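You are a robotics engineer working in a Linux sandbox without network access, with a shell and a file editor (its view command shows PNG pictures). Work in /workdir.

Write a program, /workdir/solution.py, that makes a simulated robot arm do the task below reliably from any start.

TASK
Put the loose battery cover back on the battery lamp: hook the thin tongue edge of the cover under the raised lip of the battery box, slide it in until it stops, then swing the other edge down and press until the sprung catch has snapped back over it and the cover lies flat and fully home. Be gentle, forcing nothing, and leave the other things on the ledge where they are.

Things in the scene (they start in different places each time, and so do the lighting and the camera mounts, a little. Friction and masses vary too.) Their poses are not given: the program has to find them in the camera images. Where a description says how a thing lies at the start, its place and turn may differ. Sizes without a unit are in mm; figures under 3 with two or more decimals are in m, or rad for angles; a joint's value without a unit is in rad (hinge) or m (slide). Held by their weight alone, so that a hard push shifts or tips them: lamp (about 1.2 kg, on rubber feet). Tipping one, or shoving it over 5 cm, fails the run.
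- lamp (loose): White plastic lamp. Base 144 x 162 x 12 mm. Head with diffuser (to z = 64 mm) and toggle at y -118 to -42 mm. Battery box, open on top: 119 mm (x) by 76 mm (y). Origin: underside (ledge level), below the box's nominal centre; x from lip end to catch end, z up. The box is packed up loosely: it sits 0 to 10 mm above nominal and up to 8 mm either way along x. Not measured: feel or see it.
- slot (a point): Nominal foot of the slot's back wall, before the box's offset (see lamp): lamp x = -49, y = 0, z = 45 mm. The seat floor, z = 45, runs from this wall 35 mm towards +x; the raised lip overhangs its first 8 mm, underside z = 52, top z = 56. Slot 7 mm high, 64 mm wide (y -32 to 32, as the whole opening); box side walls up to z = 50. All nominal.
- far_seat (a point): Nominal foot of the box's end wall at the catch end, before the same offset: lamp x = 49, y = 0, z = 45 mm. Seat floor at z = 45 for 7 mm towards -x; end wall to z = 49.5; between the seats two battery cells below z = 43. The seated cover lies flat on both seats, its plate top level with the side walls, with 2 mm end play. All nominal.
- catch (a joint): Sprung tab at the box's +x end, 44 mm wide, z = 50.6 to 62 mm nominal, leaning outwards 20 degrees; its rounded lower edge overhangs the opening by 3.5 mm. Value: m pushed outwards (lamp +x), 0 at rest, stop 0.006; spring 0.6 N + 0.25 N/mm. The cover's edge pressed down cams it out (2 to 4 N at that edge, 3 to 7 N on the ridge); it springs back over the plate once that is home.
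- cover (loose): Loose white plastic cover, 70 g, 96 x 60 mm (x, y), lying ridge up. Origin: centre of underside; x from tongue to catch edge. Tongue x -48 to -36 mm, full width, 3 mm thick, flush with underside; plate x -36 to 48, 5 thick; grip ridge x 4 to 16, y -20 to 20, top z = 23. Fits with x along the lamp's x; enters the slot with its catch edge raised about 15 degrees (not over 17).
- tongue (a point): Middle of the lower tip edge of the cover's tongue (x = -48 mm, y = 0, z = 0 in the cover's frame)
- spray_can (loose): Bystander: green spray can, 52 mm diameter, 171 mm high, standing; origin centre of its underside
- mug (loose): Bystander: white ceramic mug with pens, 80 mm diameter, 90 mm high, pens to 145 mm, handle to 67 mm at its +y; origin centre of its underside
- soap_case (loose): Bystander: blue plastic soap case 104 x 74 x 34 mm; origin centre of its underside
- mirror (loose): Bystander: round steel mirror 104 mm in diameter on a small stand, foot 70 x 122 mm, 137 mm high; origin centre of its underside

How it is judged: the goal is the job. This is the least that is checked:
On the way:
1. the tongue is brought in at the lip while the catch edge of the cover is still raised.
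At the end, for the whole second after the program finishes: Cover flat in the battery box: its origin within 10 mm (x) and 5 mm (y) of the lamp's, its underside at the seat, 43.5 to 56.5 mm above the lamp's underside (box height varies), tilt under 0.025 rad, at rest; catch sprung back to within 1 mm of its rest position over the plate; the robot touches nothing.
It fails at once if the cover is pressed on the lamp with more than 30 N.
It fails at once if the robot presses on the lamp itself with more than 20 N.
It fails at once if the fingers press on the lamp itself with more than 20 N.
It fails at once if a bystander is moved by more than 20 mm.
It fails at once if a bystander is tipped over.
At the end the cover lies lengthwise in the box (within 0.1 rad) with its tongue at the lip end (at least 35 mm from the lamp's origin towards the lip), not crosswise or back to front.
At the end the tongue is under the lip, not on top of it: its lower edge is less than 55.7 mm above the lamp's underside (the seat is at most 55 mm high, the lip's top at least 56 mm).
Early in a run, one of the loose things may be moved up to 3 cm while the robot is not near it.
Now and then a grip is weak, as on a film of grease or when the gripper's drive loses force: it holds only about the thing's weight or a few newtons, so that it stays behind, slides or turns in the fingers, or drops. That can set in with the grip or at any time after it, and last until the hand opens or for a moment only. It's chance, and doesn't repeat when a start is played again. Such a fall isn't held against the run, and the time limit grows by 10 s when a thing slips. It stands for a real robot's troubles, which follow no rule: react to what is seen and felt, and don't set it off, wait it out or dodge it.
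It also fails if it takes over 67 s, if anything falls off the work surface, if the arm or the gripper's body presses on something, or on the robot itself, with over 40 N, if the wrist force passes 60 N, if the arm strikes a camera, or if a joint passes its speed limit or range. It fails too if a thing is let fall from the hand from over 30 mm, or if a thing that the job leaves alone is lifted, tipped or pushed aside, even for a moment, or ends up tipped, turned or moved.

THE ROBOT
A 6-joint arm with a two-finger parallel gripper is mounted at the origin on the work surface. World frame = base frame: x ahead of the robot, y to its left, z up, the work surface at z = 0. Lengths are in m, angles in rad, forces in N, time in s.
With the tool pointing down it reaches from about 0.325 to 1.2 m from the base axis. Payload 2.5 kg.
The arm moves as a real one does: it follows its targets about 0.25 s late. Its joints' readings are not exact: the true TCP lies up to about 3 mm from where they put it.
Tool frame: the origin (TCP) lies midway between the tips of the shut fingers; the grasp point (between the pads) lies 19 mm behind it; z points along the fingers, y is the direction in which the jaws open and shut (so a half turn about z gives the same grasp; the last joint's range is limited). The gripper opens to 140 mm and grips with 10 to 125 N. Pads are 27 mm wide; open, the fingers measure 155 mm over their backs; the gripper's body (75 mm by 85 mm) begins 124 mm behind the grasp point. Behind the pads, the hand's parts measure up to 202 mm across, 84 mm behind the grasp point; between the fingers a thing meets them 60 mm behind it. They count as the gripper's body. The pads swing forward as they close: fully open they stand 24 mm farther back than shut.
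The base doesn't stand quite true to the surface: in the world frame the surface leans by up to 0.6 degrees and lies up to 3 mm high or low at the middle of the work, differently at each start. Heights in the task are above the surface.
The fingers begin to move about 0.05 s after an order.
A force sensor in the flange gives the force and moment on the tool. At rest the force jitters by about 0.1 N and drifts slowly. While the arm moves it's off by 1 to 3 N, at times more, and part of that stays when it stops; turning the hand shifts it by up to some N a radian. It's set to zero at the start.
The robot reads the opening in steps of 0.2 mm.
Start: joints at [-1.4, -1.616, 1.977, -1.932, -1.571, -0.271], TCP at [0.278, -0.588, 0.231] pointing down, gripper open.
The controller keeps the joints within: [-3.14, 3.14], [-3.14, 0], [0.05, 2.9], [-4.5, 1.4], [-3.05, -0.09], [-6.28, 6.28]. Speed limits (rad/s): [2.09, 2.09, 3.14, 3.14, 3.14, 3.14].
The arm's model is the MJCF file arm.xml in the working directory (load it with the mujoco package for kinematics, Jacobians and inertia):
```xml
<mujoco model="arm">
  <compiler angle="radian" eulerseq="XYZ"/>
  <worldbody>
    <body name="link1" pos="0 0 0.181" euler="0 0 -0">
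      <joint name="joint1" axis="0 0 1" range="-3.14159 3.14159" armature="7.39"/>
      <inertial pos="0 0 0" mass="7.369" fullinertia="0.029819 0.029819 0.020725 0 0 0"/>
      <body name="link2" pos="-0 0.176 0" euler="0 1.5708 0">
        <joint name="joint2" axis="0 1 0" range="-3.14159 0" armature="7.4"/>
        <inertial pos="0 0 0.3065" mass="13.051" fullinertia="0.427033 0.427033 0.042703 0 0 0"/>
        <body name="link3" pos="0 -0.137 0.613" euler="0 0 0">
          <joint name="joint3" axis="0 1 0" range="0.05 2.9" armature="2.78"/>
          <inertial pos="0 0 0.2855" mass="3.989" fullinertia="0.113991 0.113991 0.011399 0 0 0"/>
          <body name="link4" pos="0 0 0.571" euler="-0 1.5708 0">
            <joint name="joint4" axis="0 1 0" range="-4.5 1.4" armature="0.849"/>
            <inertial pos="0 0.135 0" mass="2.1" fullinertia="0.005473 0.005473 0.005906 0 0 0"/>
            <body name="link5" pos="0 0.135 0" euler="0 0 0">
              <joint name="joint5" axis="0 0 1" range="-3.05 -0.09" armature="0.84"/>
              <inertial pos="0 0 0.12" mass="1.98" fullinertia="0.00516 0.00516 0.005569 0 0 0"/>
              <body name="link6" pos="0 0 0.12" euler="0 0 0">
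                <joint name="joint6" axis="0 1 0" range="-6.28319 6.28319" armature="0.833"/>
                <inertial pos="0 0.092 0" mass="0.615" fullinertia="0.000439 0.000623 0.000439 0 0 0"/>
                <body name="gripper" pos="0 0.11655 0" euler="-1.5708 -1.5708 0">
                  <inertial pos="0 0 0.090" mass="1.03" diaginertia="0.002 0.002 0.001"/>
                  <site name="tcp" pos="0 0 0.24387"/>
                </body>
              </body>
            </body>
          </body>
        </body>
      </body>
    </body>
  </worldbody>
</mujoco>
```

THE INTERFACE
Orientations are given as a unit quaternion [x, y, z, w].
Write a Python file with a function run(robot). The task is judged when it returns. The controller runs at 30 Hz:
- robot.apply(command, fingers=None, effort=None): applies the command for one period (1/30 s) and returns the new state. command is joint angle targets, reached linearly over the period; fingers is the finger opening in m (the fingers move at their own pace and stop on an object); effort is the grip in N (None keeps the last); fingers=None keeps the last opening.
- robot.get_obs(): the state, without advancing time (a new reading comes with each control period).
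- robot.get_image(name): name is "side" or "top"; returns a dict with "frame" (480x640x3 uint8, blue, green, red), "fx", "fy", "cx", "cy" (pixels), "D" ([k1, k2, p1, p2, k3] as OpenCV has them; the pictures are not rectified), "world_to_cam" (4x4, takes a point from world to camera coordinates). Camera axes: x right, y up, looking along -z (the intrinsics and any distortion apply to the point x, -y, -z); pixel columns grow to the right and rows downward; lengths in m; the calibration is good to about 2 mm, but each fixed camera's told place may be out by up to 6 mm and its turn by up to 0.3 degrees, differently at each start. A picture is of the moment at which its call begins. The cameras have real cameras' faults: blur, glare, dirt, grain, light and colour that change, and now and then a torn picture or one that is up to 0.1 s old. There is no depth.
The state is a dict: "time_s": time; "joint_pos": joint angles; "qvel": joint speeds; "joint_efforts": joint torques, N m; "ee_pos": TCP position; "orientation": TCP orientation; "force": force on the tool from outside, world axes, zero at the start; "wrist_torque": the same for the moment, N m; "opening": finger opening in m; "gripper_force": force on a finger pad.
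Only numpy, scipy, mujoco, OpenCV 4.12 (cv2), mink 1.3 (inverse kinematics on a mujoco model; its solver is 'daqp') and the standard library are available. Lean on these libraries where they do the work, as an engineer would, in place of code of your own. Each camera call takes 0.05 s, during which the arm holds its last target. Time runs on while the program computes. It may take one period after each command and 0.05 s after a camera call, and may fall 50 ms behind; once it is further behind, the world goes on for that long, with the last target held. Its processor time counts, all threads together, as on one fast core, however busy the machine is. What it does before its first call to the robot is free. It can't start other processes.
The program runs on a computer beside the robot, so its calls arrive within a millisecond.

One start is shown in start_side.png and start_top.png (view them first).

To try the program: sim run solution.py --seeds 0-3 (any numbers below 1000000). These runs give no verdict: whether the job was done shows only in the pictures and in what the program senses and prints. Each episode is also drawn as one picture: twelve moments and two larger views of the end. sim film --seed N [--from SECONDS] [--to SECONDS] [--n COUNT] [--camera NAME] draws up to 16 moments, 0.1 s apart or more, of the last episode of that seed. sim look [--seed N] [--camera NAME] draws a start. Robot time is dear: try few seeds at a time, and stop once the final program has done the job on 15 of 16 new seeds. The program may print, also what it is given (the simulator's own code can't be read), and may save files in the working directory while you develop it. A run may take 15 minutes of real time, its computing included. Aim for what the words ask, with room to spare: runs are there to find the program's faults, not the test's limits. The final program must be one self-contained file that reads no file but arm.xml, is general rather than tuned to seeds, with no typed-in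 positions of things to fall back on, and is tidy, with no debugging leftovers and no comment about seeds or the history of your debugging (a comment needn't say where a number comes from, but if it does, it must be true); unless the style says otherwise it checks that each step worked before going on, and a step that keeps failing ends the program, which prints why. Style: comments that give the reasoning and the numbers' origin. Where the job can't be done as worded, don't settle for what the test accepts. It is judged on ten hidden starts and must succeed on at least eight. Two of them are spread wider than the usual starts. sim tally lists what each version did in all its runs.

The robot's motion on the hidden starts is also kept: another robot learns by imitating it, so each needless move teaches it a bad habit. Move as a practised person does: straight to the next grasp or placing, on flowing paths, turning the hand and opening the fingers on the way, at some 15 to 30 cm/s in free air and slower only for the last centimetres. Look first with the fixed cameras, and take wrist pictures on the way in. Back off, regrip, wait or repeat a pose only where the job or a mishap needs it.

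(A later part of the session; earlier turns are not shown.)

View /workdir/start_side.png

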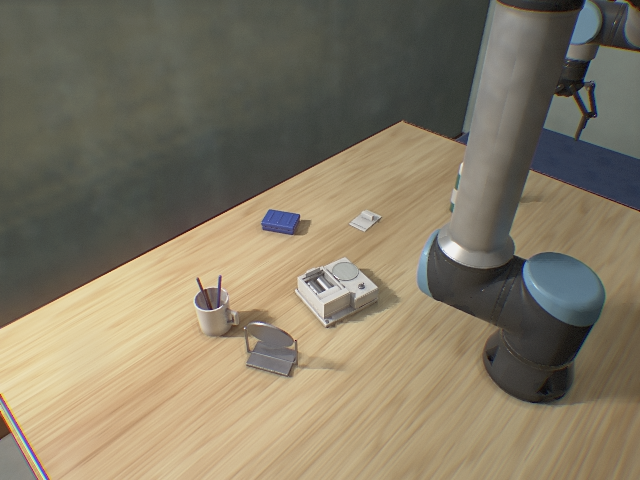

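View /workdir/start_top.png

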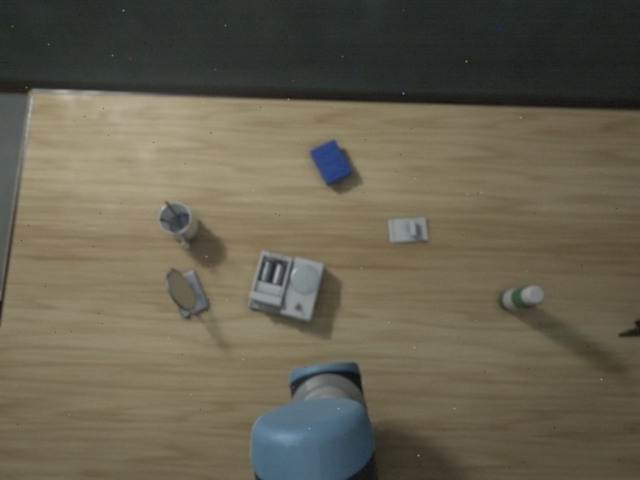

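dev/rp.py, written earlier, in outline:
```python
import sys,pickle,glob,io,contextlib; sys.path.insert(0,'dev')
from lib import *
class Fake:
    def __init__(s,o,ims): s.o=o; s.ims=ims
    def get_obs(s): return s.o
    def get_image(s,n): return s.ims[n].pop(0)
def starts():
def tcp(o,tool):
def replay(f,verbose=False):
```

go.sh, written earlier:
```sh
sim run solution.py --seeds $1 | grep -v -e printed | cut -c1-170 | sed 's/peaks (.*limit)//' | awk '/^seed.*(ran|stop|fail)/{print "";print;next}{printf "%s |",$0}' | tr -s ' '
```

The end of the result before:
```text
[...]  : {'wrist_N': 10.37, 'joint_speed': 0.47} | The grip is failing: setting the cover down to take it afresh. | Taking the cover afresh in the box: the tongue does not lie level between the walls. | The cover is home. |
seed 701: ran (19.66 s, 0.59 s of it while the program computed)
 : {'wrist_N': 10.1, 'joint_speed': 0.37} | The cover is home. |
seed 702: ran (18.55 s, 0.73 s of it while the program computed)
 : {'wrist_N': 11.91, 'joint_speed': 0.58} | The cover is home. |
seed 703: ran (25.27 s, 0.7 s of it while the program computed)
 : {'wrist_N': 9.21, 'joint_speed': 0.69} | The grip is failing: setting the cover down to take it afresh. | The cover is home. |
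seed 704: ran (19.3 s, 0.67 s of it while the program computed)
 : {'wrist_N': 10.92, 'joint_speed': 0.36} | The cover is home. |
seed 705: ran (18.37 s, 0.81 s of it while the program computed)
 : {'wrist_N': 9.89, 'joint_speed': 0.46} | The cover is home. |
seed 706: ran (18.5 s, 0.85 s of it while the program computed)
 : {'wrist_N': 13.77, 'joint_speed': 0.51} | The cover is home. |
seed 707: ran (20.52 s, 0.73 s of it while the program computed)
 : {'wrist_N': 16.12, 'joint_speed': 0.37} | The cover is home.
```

```bash
cd /workdir && OPENBLAS_NUM_THREADS=1 python - <<'E'
import sys; sys.path.insert(0,'dev')
from rp import *
np.set_printoptions(precision=2)
res=[]
for f in sorted(glob.glob('logs/r*.pkl')):
    log,_=pickle.load(open(f,'rb'))
    idx=[i for i,l in enumerate(log) if l[0][:2]==['feel','square_up'] and l[3][ROLL]<6.99*DEG]
    if not idx: continue
    idx=[i for n,i in enumerate(idx) if i==idx[0]+n]
    land=[i for i,l in enumerate(log[:idx[0]]) if l[0][:2]==['feel','land']][-1]
    Fz=np.array([l[2]['force'][2] for l in log]); zero=Fz[land-11:land-5].mean()
    q=[zero]*12; sig=[];rolls=[]
    for i in idx:
        q=q[1:]+[Fz[i]]; sig.append(np.mean(q[-2:])-np.mean(q[:6]))
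        l=log[i]; rolls.append(coordinates(np.linalg.inv(l[4])@tcp(l[2],l[6])@np.linalg.inv(l[5]))[ROLL]/DEG)
    sig,rolls=np.array(sig),np.array(rolls); res.append((sig[rolls>1.5].max(),rolls[-1]))
R=np.array(res); print(len(R)); print('noise before touch',np.sort(R[:,0])); print('touch roll',np.sort(R[:,1]))
E
```

```bash
cd /workdir && sh dev/go.sh 708-715 | sed 's/|seed [0-9]* drawn.*//'; echo; sim tally | tail -8
```

```text
22
noise before touch [0.24 0.24 0.30 0.43 0.46 0.48 0.49 0.53 0.57 0.57 0.57 0.57 0.62 0.63 0.67 0.78 0.89 1.03 1.09 1.21 1.30 2.29]
touch roll [-1.96 -1.64 -1.64 -1.63 -1.63 -1.63 -1.30 -1.30 -1.29 -1.29 -0.97 -0.97 -0.97 -0.97 -0.97 -0.96 -0.96 -0.63 -0.30  0.03  0.70  3.01]
```

```text

seed 708: ran (20.35 s, 0.7 s of it while the program computed)
 : {'wrist_N': 9.09, 'joint_speed': 0.44} | The cover is home. |
seed 709: ran (19.21 s, 0.74 s of it while the program computed)
 : {'wrist_N': 7.27, 'joint_speed': 0.6} | The cover is home. |
seed 710: ran (18.1 s, 0.75 s of it while the program computed)
 : {'wrist_N': 9.26, 'joint_speed': 0.38} | The cover is home. |
seed 711: ran (20.23 s, 0.8 s of it while the program computed)
 : {'wrist_N': 9.44, 'joint_speed': 0.51} | The cover is home. |
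seed 712: ran (19.78 s, 0.68 s of it while the program computed)
 : {'wrist_N': 10.02, 'joint_speed': 0.39} | The cover is home. |
seed 713: ran (19.12 s, 0.81 s of it while the program computed)
 : {'wrist_N': 16.34, 'joint_speed': 0.37} | The cover is home. |
seed 714: ran (19.09 s, 0.91 s of it while the program computed)
 : {'wrist_N': 8.68, 'joint_speed': 0.6} | The cover is home. |
seed 715: ran (19.95 s, 0.78 s of it while the program computed)
 : {'wrist_N': 9.47, 'joint_speed': 0.56} | The cover is home. 
version 13, dev/try.py: 1 runs, on seeds 300; peak wrist force 13 N, highest fall 1 mm, largest shift of a thing to be left alone 0 mm
version 14, dev/try.py: 2 runs, on seeds 2,300; peak wrist force 27 N, highest fall 1 mm, largest shift of a thing to be left alone 0 mm
version 15, dev/try.py: 4 runs, on seeds 2-4,300; peak wrist force 15 N, highest fall 1 mm, largest shift of a thing to be left alone 0 mm
version 16, solution.py: 16 runs, on seeds 400-415; peak wrist force 62 N, highest fall 2 mm, largest shift of a thing to be left alone 0 mm
version 17, dev/try.py: 1 runs, on seeds 409; peak wrist force 10 N, highest fall 0 mm, largest shift of a thing to be left alone 0 mm
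version 18, dev/try.py: 2 runs, on seeds 2,413; peak wrist force 14 N, highest fall 0 mm, largest shift of a thing to be left alone 0 mm
version 19, solution.py: 8 runs, on seeds 500-507; peak wrist force 22 N, highest fall 8 mm, largest shift of a thing to be left alone 0 mm
version 20, solution.py as it stands: 17 runs, on seeds 504,700-715; peak wrist force 16 N, highest fall 1 mm, largest shift of a thing to be left alone 0 mm
```

```bash
cd /workdir && OPENBLAS_NUM_THREADS=1 python - <<'E'
import sys; sys.path.insert(0,'dev')
from rp import *
np.set_printoptions(precision=1,linewidth=250)
for f in sorted(glob.glob('logs/r*.pkl')):
    log,_=pickle.load(open(f,'rb'))
    idx=[i for i,l in enumerate(log) if l[0][:2]==['feel','square_up'] and l[3][ROLL]<6.99*DEG]
    if not idx: continue
    idx=[i for n,i in enumerate(idx) if i==idx[0]+n]
    land=[i for i,l in enumerate(log[:idx[0]]) if l[0][:2]==['feel','land']][-1]
    Fz=np.array([l[2]['force'][2] for l in log]); zero=Fz[land-11:land-5].mean()
    q=[zero]*12; sig=[];rolls=[]
    for i in idx:
        q=q[1:]+[Fz[i]]; sig.append(np.mean(q[-2:])-np.mean(q[:6]))
        l=log[i]; rolls.append(coordinates(np.linalg.inv(l[4])@tcp(l[2],l[6])@np.linalg.inv(l[5]))[ROLL]/DEG)
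    sig,rolls=np.array(sig),np.array(rolls)
    if sig[rolls>1.5].max()>.75: print(f,'%.1f'%log[idx[0]][2]['time_s'],'pad',min(round(l[2]['gripper_force']) for l in log[land-90:idx[-1]]),'\n roll',rolls,'\n Fz  ',Fz[idx]-zero,'\n before',Fz[idx[0]-8:idx[0]]-zero)
E
python - <<'E'
import cv2,glob,numpy as np
for part,rng in enumerate([list(range(700,708))+[504],range(708,716)]):
    ims=[]
    for s in rng:
        f=sorted(glob.glob(f'/workdir/pics/film_*_{s}.png'))[-1]
        im=cv2.imread(f)[675:,600:][130:330,170:470]
        im=cv2.resize(im,None,fx=2.2,fy=2.2,interpolation=cv2.INTER_CUBIC).astype(np.float32)
        im=np.clip(im*235/np.percentile(im,99.5),0,255).astype(np.uint8)
        cv2.putText(im,str(s),(5,25),0,0.9,(0,0,255),2); ims.append(im)
    ims.append(ims[0]*0)
    cv2.imwrite(f'/workdir/pics/ends{part}.png',np.vstack([np.hstack(ims[i:i+3]) for i in (0,3,6)]))
E
```

View /workdir/pics/ends0.png

View /workdir/pics/ends1.png

```text
logs/r0.0263.pkl 22.4 pad 0 
 roll [ 7.0  7.0  7.0  7.0  6.8  6.7  6.5  6.3  6.0  5.8  5.5  5.2  4.9  4.6  4.3  4.0  3.7  3.3  3.0  2.7  2.4  2.0  1.7  1.4  1.0  0.7  0.4  0.0 -0.3 -0.6 -1.0] 
 Fz   [-1.1 -1.2 -1.4 -0.9 -0.9 -0.6 -0.8 -0.8 -1.1 -0.7 -0.5 -0.2 -0.5 -0.2  0.1  0.2 -0.1  0.3  0.4  0.6  0.2 -0.1 -0.1  0.2  0.7  0.4  0.3  0.3  0.4  1.4  2.5] 
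 before [-0.1 -0.2 -0.2 -0.1 -0.4 -0.6 -0.2 -0.6]
logs/r0.0291.pkl 15.2 pad 0 
 roll [7.0 7.1 7.0 7.0 6.9 6.7 6.5 6.3 6.1 5.8 5.5 5.2 4.9 4.6 4.3 4.0 3.7 3.3 3.0] 
 Fz   [ 0.7  0.8  0.7  0.2 -0.3 -0.6 -0.8 -0.7 -0.6 -0.2 -0.3 -0.3 -0.4 -0.2 -0.5 -0.7 -0.2  1.3  2.4] 
 before [-0.4 -0.2 -0.3 -0.5 -0.7 -0.4 -0.5 -0.0]
logs/r0.0408.pkl 11.1 pad 40 
 roll [ 7.0  7.0  7.0  7.0  6.8  6.7  6.5  6.3  6.0  5.8  5.5  5.2  4.9  4.6  4.3  4.0  3.7  3.3  3.0  2.7  2.4  2.0  1.7  1.4  1.0  0.7  0.4  0.0 -0.3 -0.6 -1.0 -1.3] 
 Fz   [-1.8 -1.8 -1.5 -1.1 -1.1 -0.6 -0.1 -0.1 -0.2 -0.3 -0.2 -0.3 -0.5 -0.2 -0.6 -0.5 -0.2 -0.6 -0.5 -0.6 -0.6 -0.6 -0.1 -0.4 -0.5 -0.7 -0.7 -0.7 -0.4  0.2  1.4  3.1] 
 before [-0.7 -0.8 -0.8 -0.8 -0.6 -0.9 -1.2 -1.5]
logs/r0.0505.pkl 11.6 pad 41 
 roll [ 7.0  7.0  7.0  7.0  6.9  6.7  6.5  6.3  6.0  5.8  5.5  5.2  4.9  4.6  4.3  4.0  3.7  3.3  3.0  2.7  2.4  2.0  1.7  1.4  1.0  0.7  0.4  0.0 -0.3 -0.6 -1.0 -1.3 -1.6] 
 Fz   [ 0.8  0.7  1.1  1.3  1.2  0.3  0.4  0.7  0.7  0.3  0.7  0.3  0.4  0.6  0.2  0.6  0.6 -0.1  0.1 -0.5 -0.0  0.1  0.1  0.3  0.5  0.2 -0.1  0.3  0.5 -0.2  0.7  2.1  3.6] 
 before [0.2 0.4 0.7 0.3 0.6 0.4 0.4 0.5]
logs/r0.0572.pkl 10.9 pad 41 
 roll [ 7.0  7.0  7.0  7.0  6.9  6.7  6.5  6.3  6.0  5.8  5.5  5.2  4.9  4.6  4.3  4.0  3.7  3.3  3.0  2.7  2.4  2.0  1.7  1.4  1.0  0.7  0.4  0.0 -0.3 -0.6 -1.0] 
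 Fz   [-0.9 -0.8 -1.3 -0.7 -0.3 -0.0  0.2 -0.1  0.1  0.4  0.1 -0.2 -0.1  0.1  0.0 -0.2 -0.1 -0.1 -0.2 -0.3 -0.4 -0.4 -0.3  0.1  0.1 -0.1  0.1 -0.1  0.2  1.6  2.8] 
 before [-0.3 -0.2 -0.3 -0.2 -0.1 -0.5 -0.6 -0.7]
logs/r0.0619.pkl 10.9 pad 40 
 roll [ 7.1  7.1  7.1  7.0  6.9  6.7  6.5  6.3  6.1  5.8  5.5  5.2  4.9  4.6  4.3  4.0  3.7  3.3  3.0  2.7  2.4  2.0  1.7  1.4  1.0  0.7  0.4  0.0 -0.3] 
 Fz   [-3.0 -2.6 -2.5 -2.5 -2.2 -1.5 -1.0 -0.8 -0.8 -0.9 -1.3 -0.9 -1.1 -0.7 -1.2 -1.6 -1.5 -1.6 -1.3 -1.9 -1.8 -1.6 -1.6 -1.4 -1.6 -1.1 -1.3 -0.2  1.4] 
 before [-0.8 -1.3 -1.4 -1.9 -1.9 -2.1 -2.4 -2.5]
logs/r0.0932.pkl 8.3 pad 40 
 roll [ 7.1  7.1  7.0  7.0  6.9  6.7  6.5  6.3  6.0  5.8  5.5  5.2  4.9  4.6  4.3  4.0  3.7  3.3  3.0  2.7  2.4  2.0  1.7  1.4  1.0  0.7  0.4  0.0 -0.3 -0.6 -1.0 -1.3 -1.6] 
 Fz   [-2.0 -1.9 -1.7 -1.9 -1.1 -1.1 -0.8 -0.6 -0.8 -1.1 -1.2 -0.9 -0.3 -0.7 -0.6 -0.8 -1.0 -0.8 -0.6 -0.5 -0.5 -0.5 -0.1 -0.2 -0.2 -0.4 -0.5 -0.5 -0.7 -1.0 -0.5  0.7  1.6] 
 before [-0.2 -0.8 -0.9 -1.0 -1.1 -1.1 -1.2 -1.2]
```

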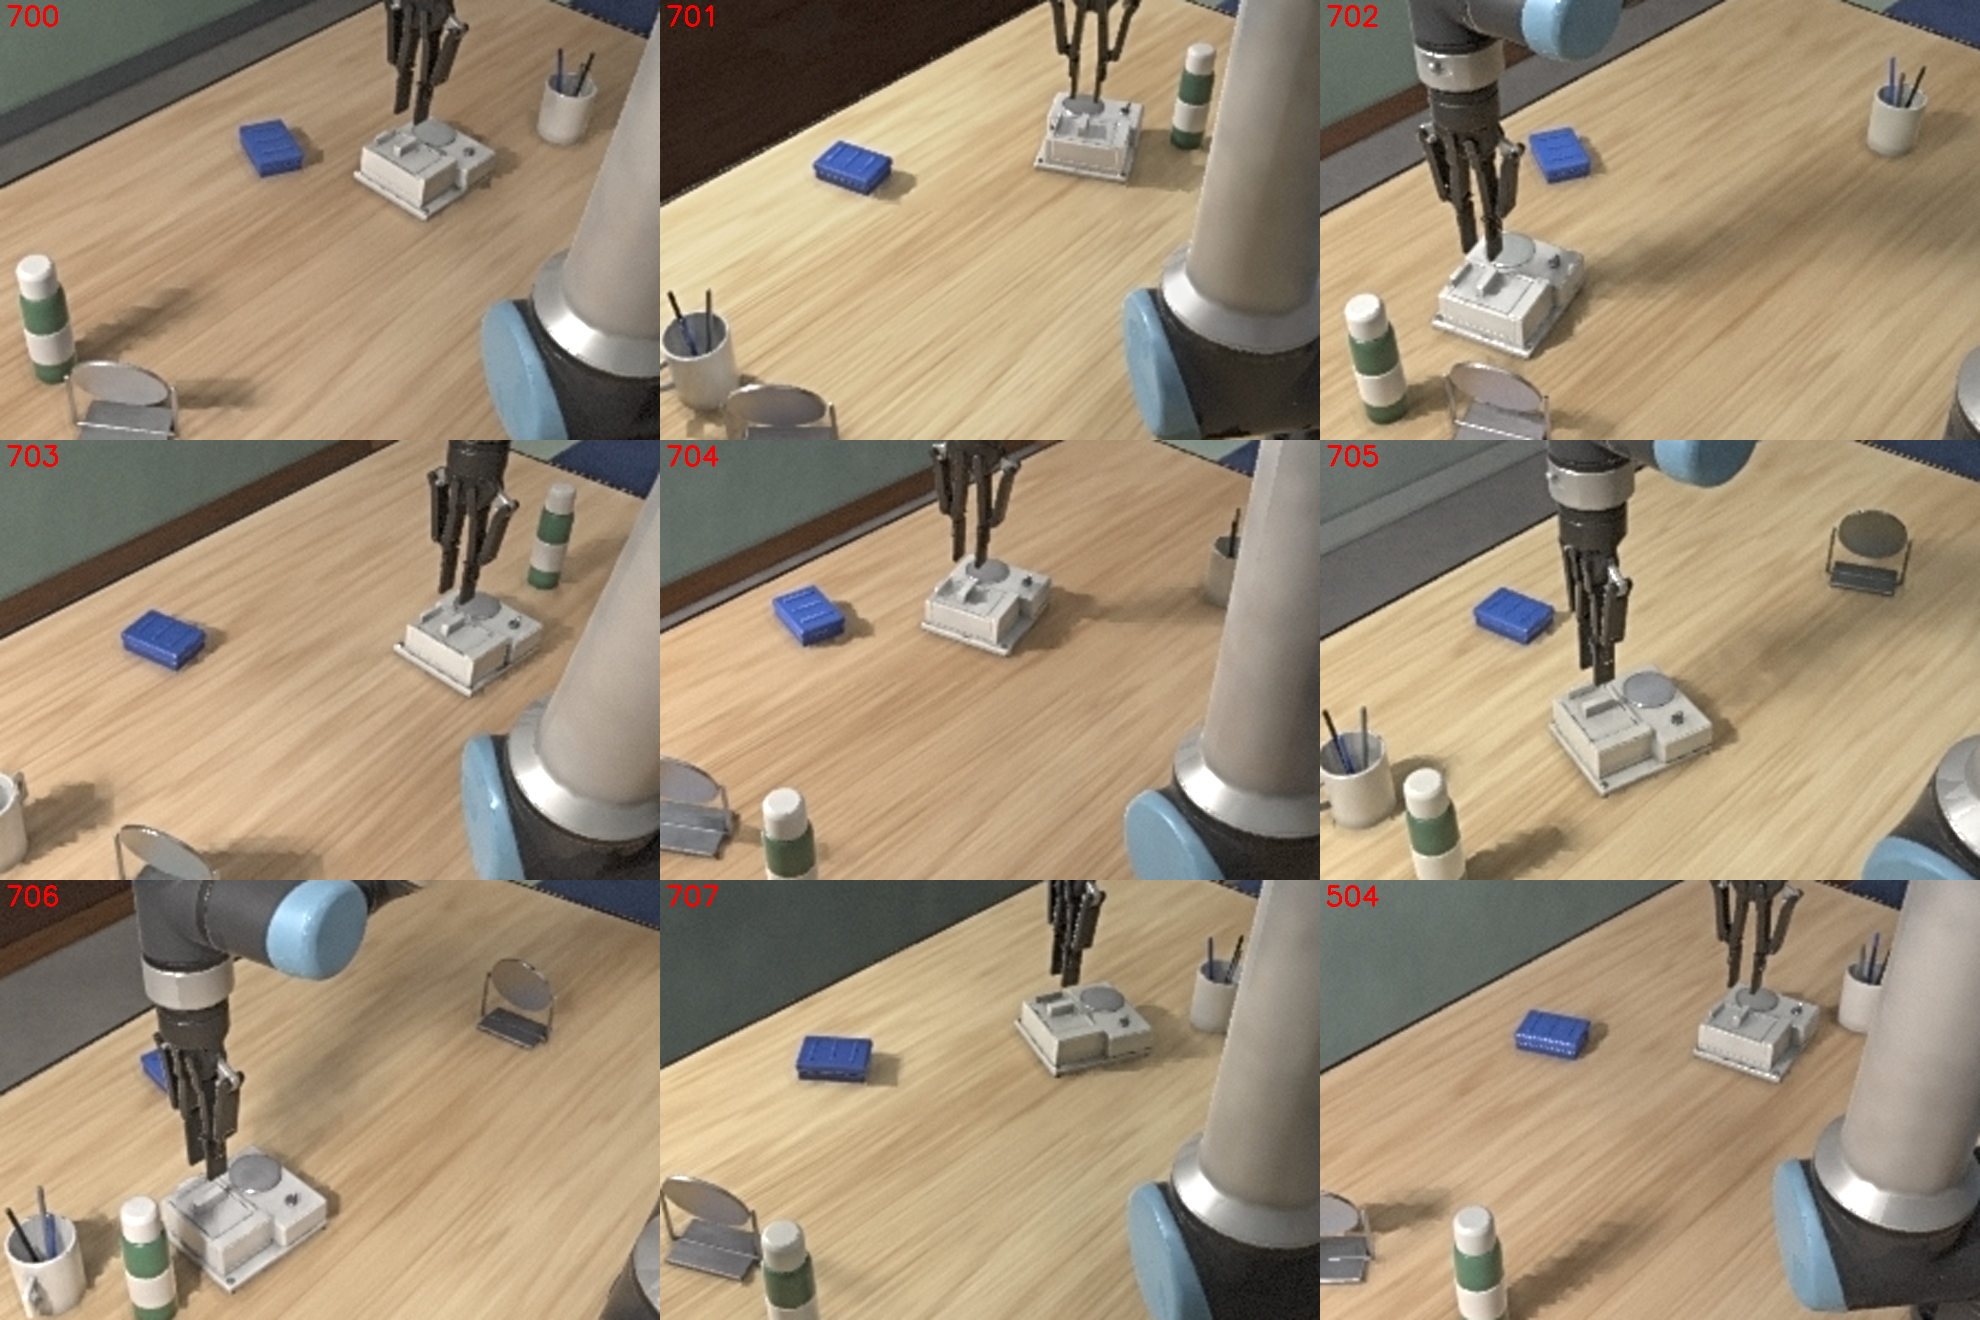

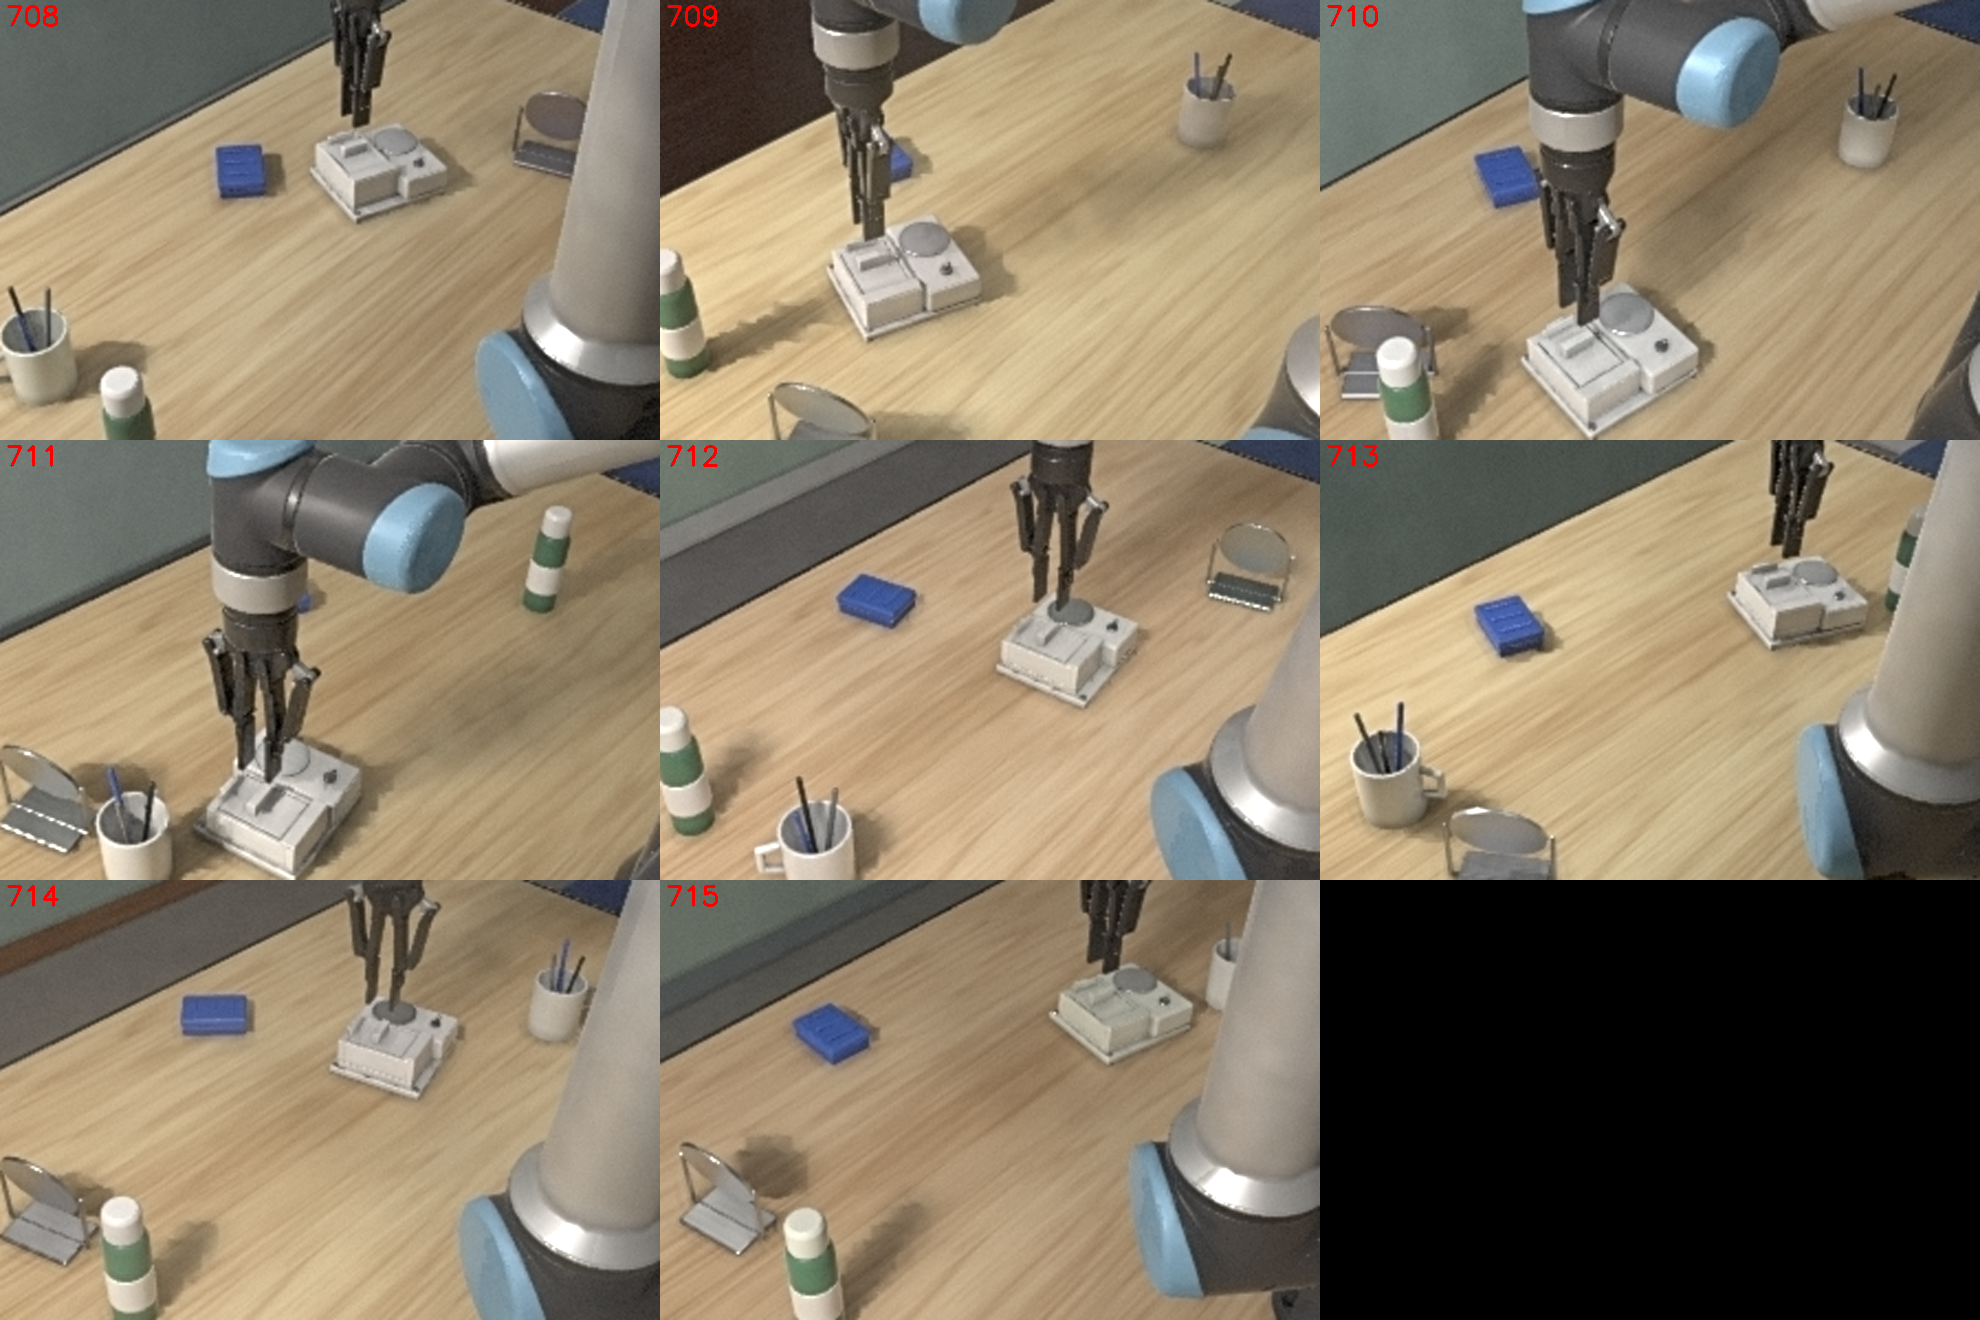

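```bash
cd /workdir && md5sum solution.py && python - <<'E'
import ast,re
s=open('solution.py').read(); t=ast.parse(s)
names=[n.name for n in ast.walk(t) if isinstance(n,(ast.FunctionDef,ast.ClassDef))]+[a.asname or a.name for n in ast.walk(t) if isinstance(n,(ast.Import,ast.ImportFrom)) for a in n.names]
print('unused:',[n for n in names if len(re.findall(r'\b'+n+r'\b',s))<2 and not n.startswith('__')])
print(re.findall(r'.*(?:seed|DBG|open\(|pickle).*',s)); print(len(s.splitlines()),'lines')
E
sim tally | tail -2
```

```text
b2118209f73e7d7f5f163b3a8d7a19bd  solution.py
unused: []
[]
1324 lines
version 19, solution.py: 8 runs, on seeds 500-507; peak wrist force 22 N, highest fall 8 mm, largest shift of a thing to be left alone 0 mm
version 20, solution.py as it stands: 17 runs, on seeds 504,700-715; peak wrist force 16 N, highest fall 1 mm, largest shift of a thing to be left alone 0 mm
```

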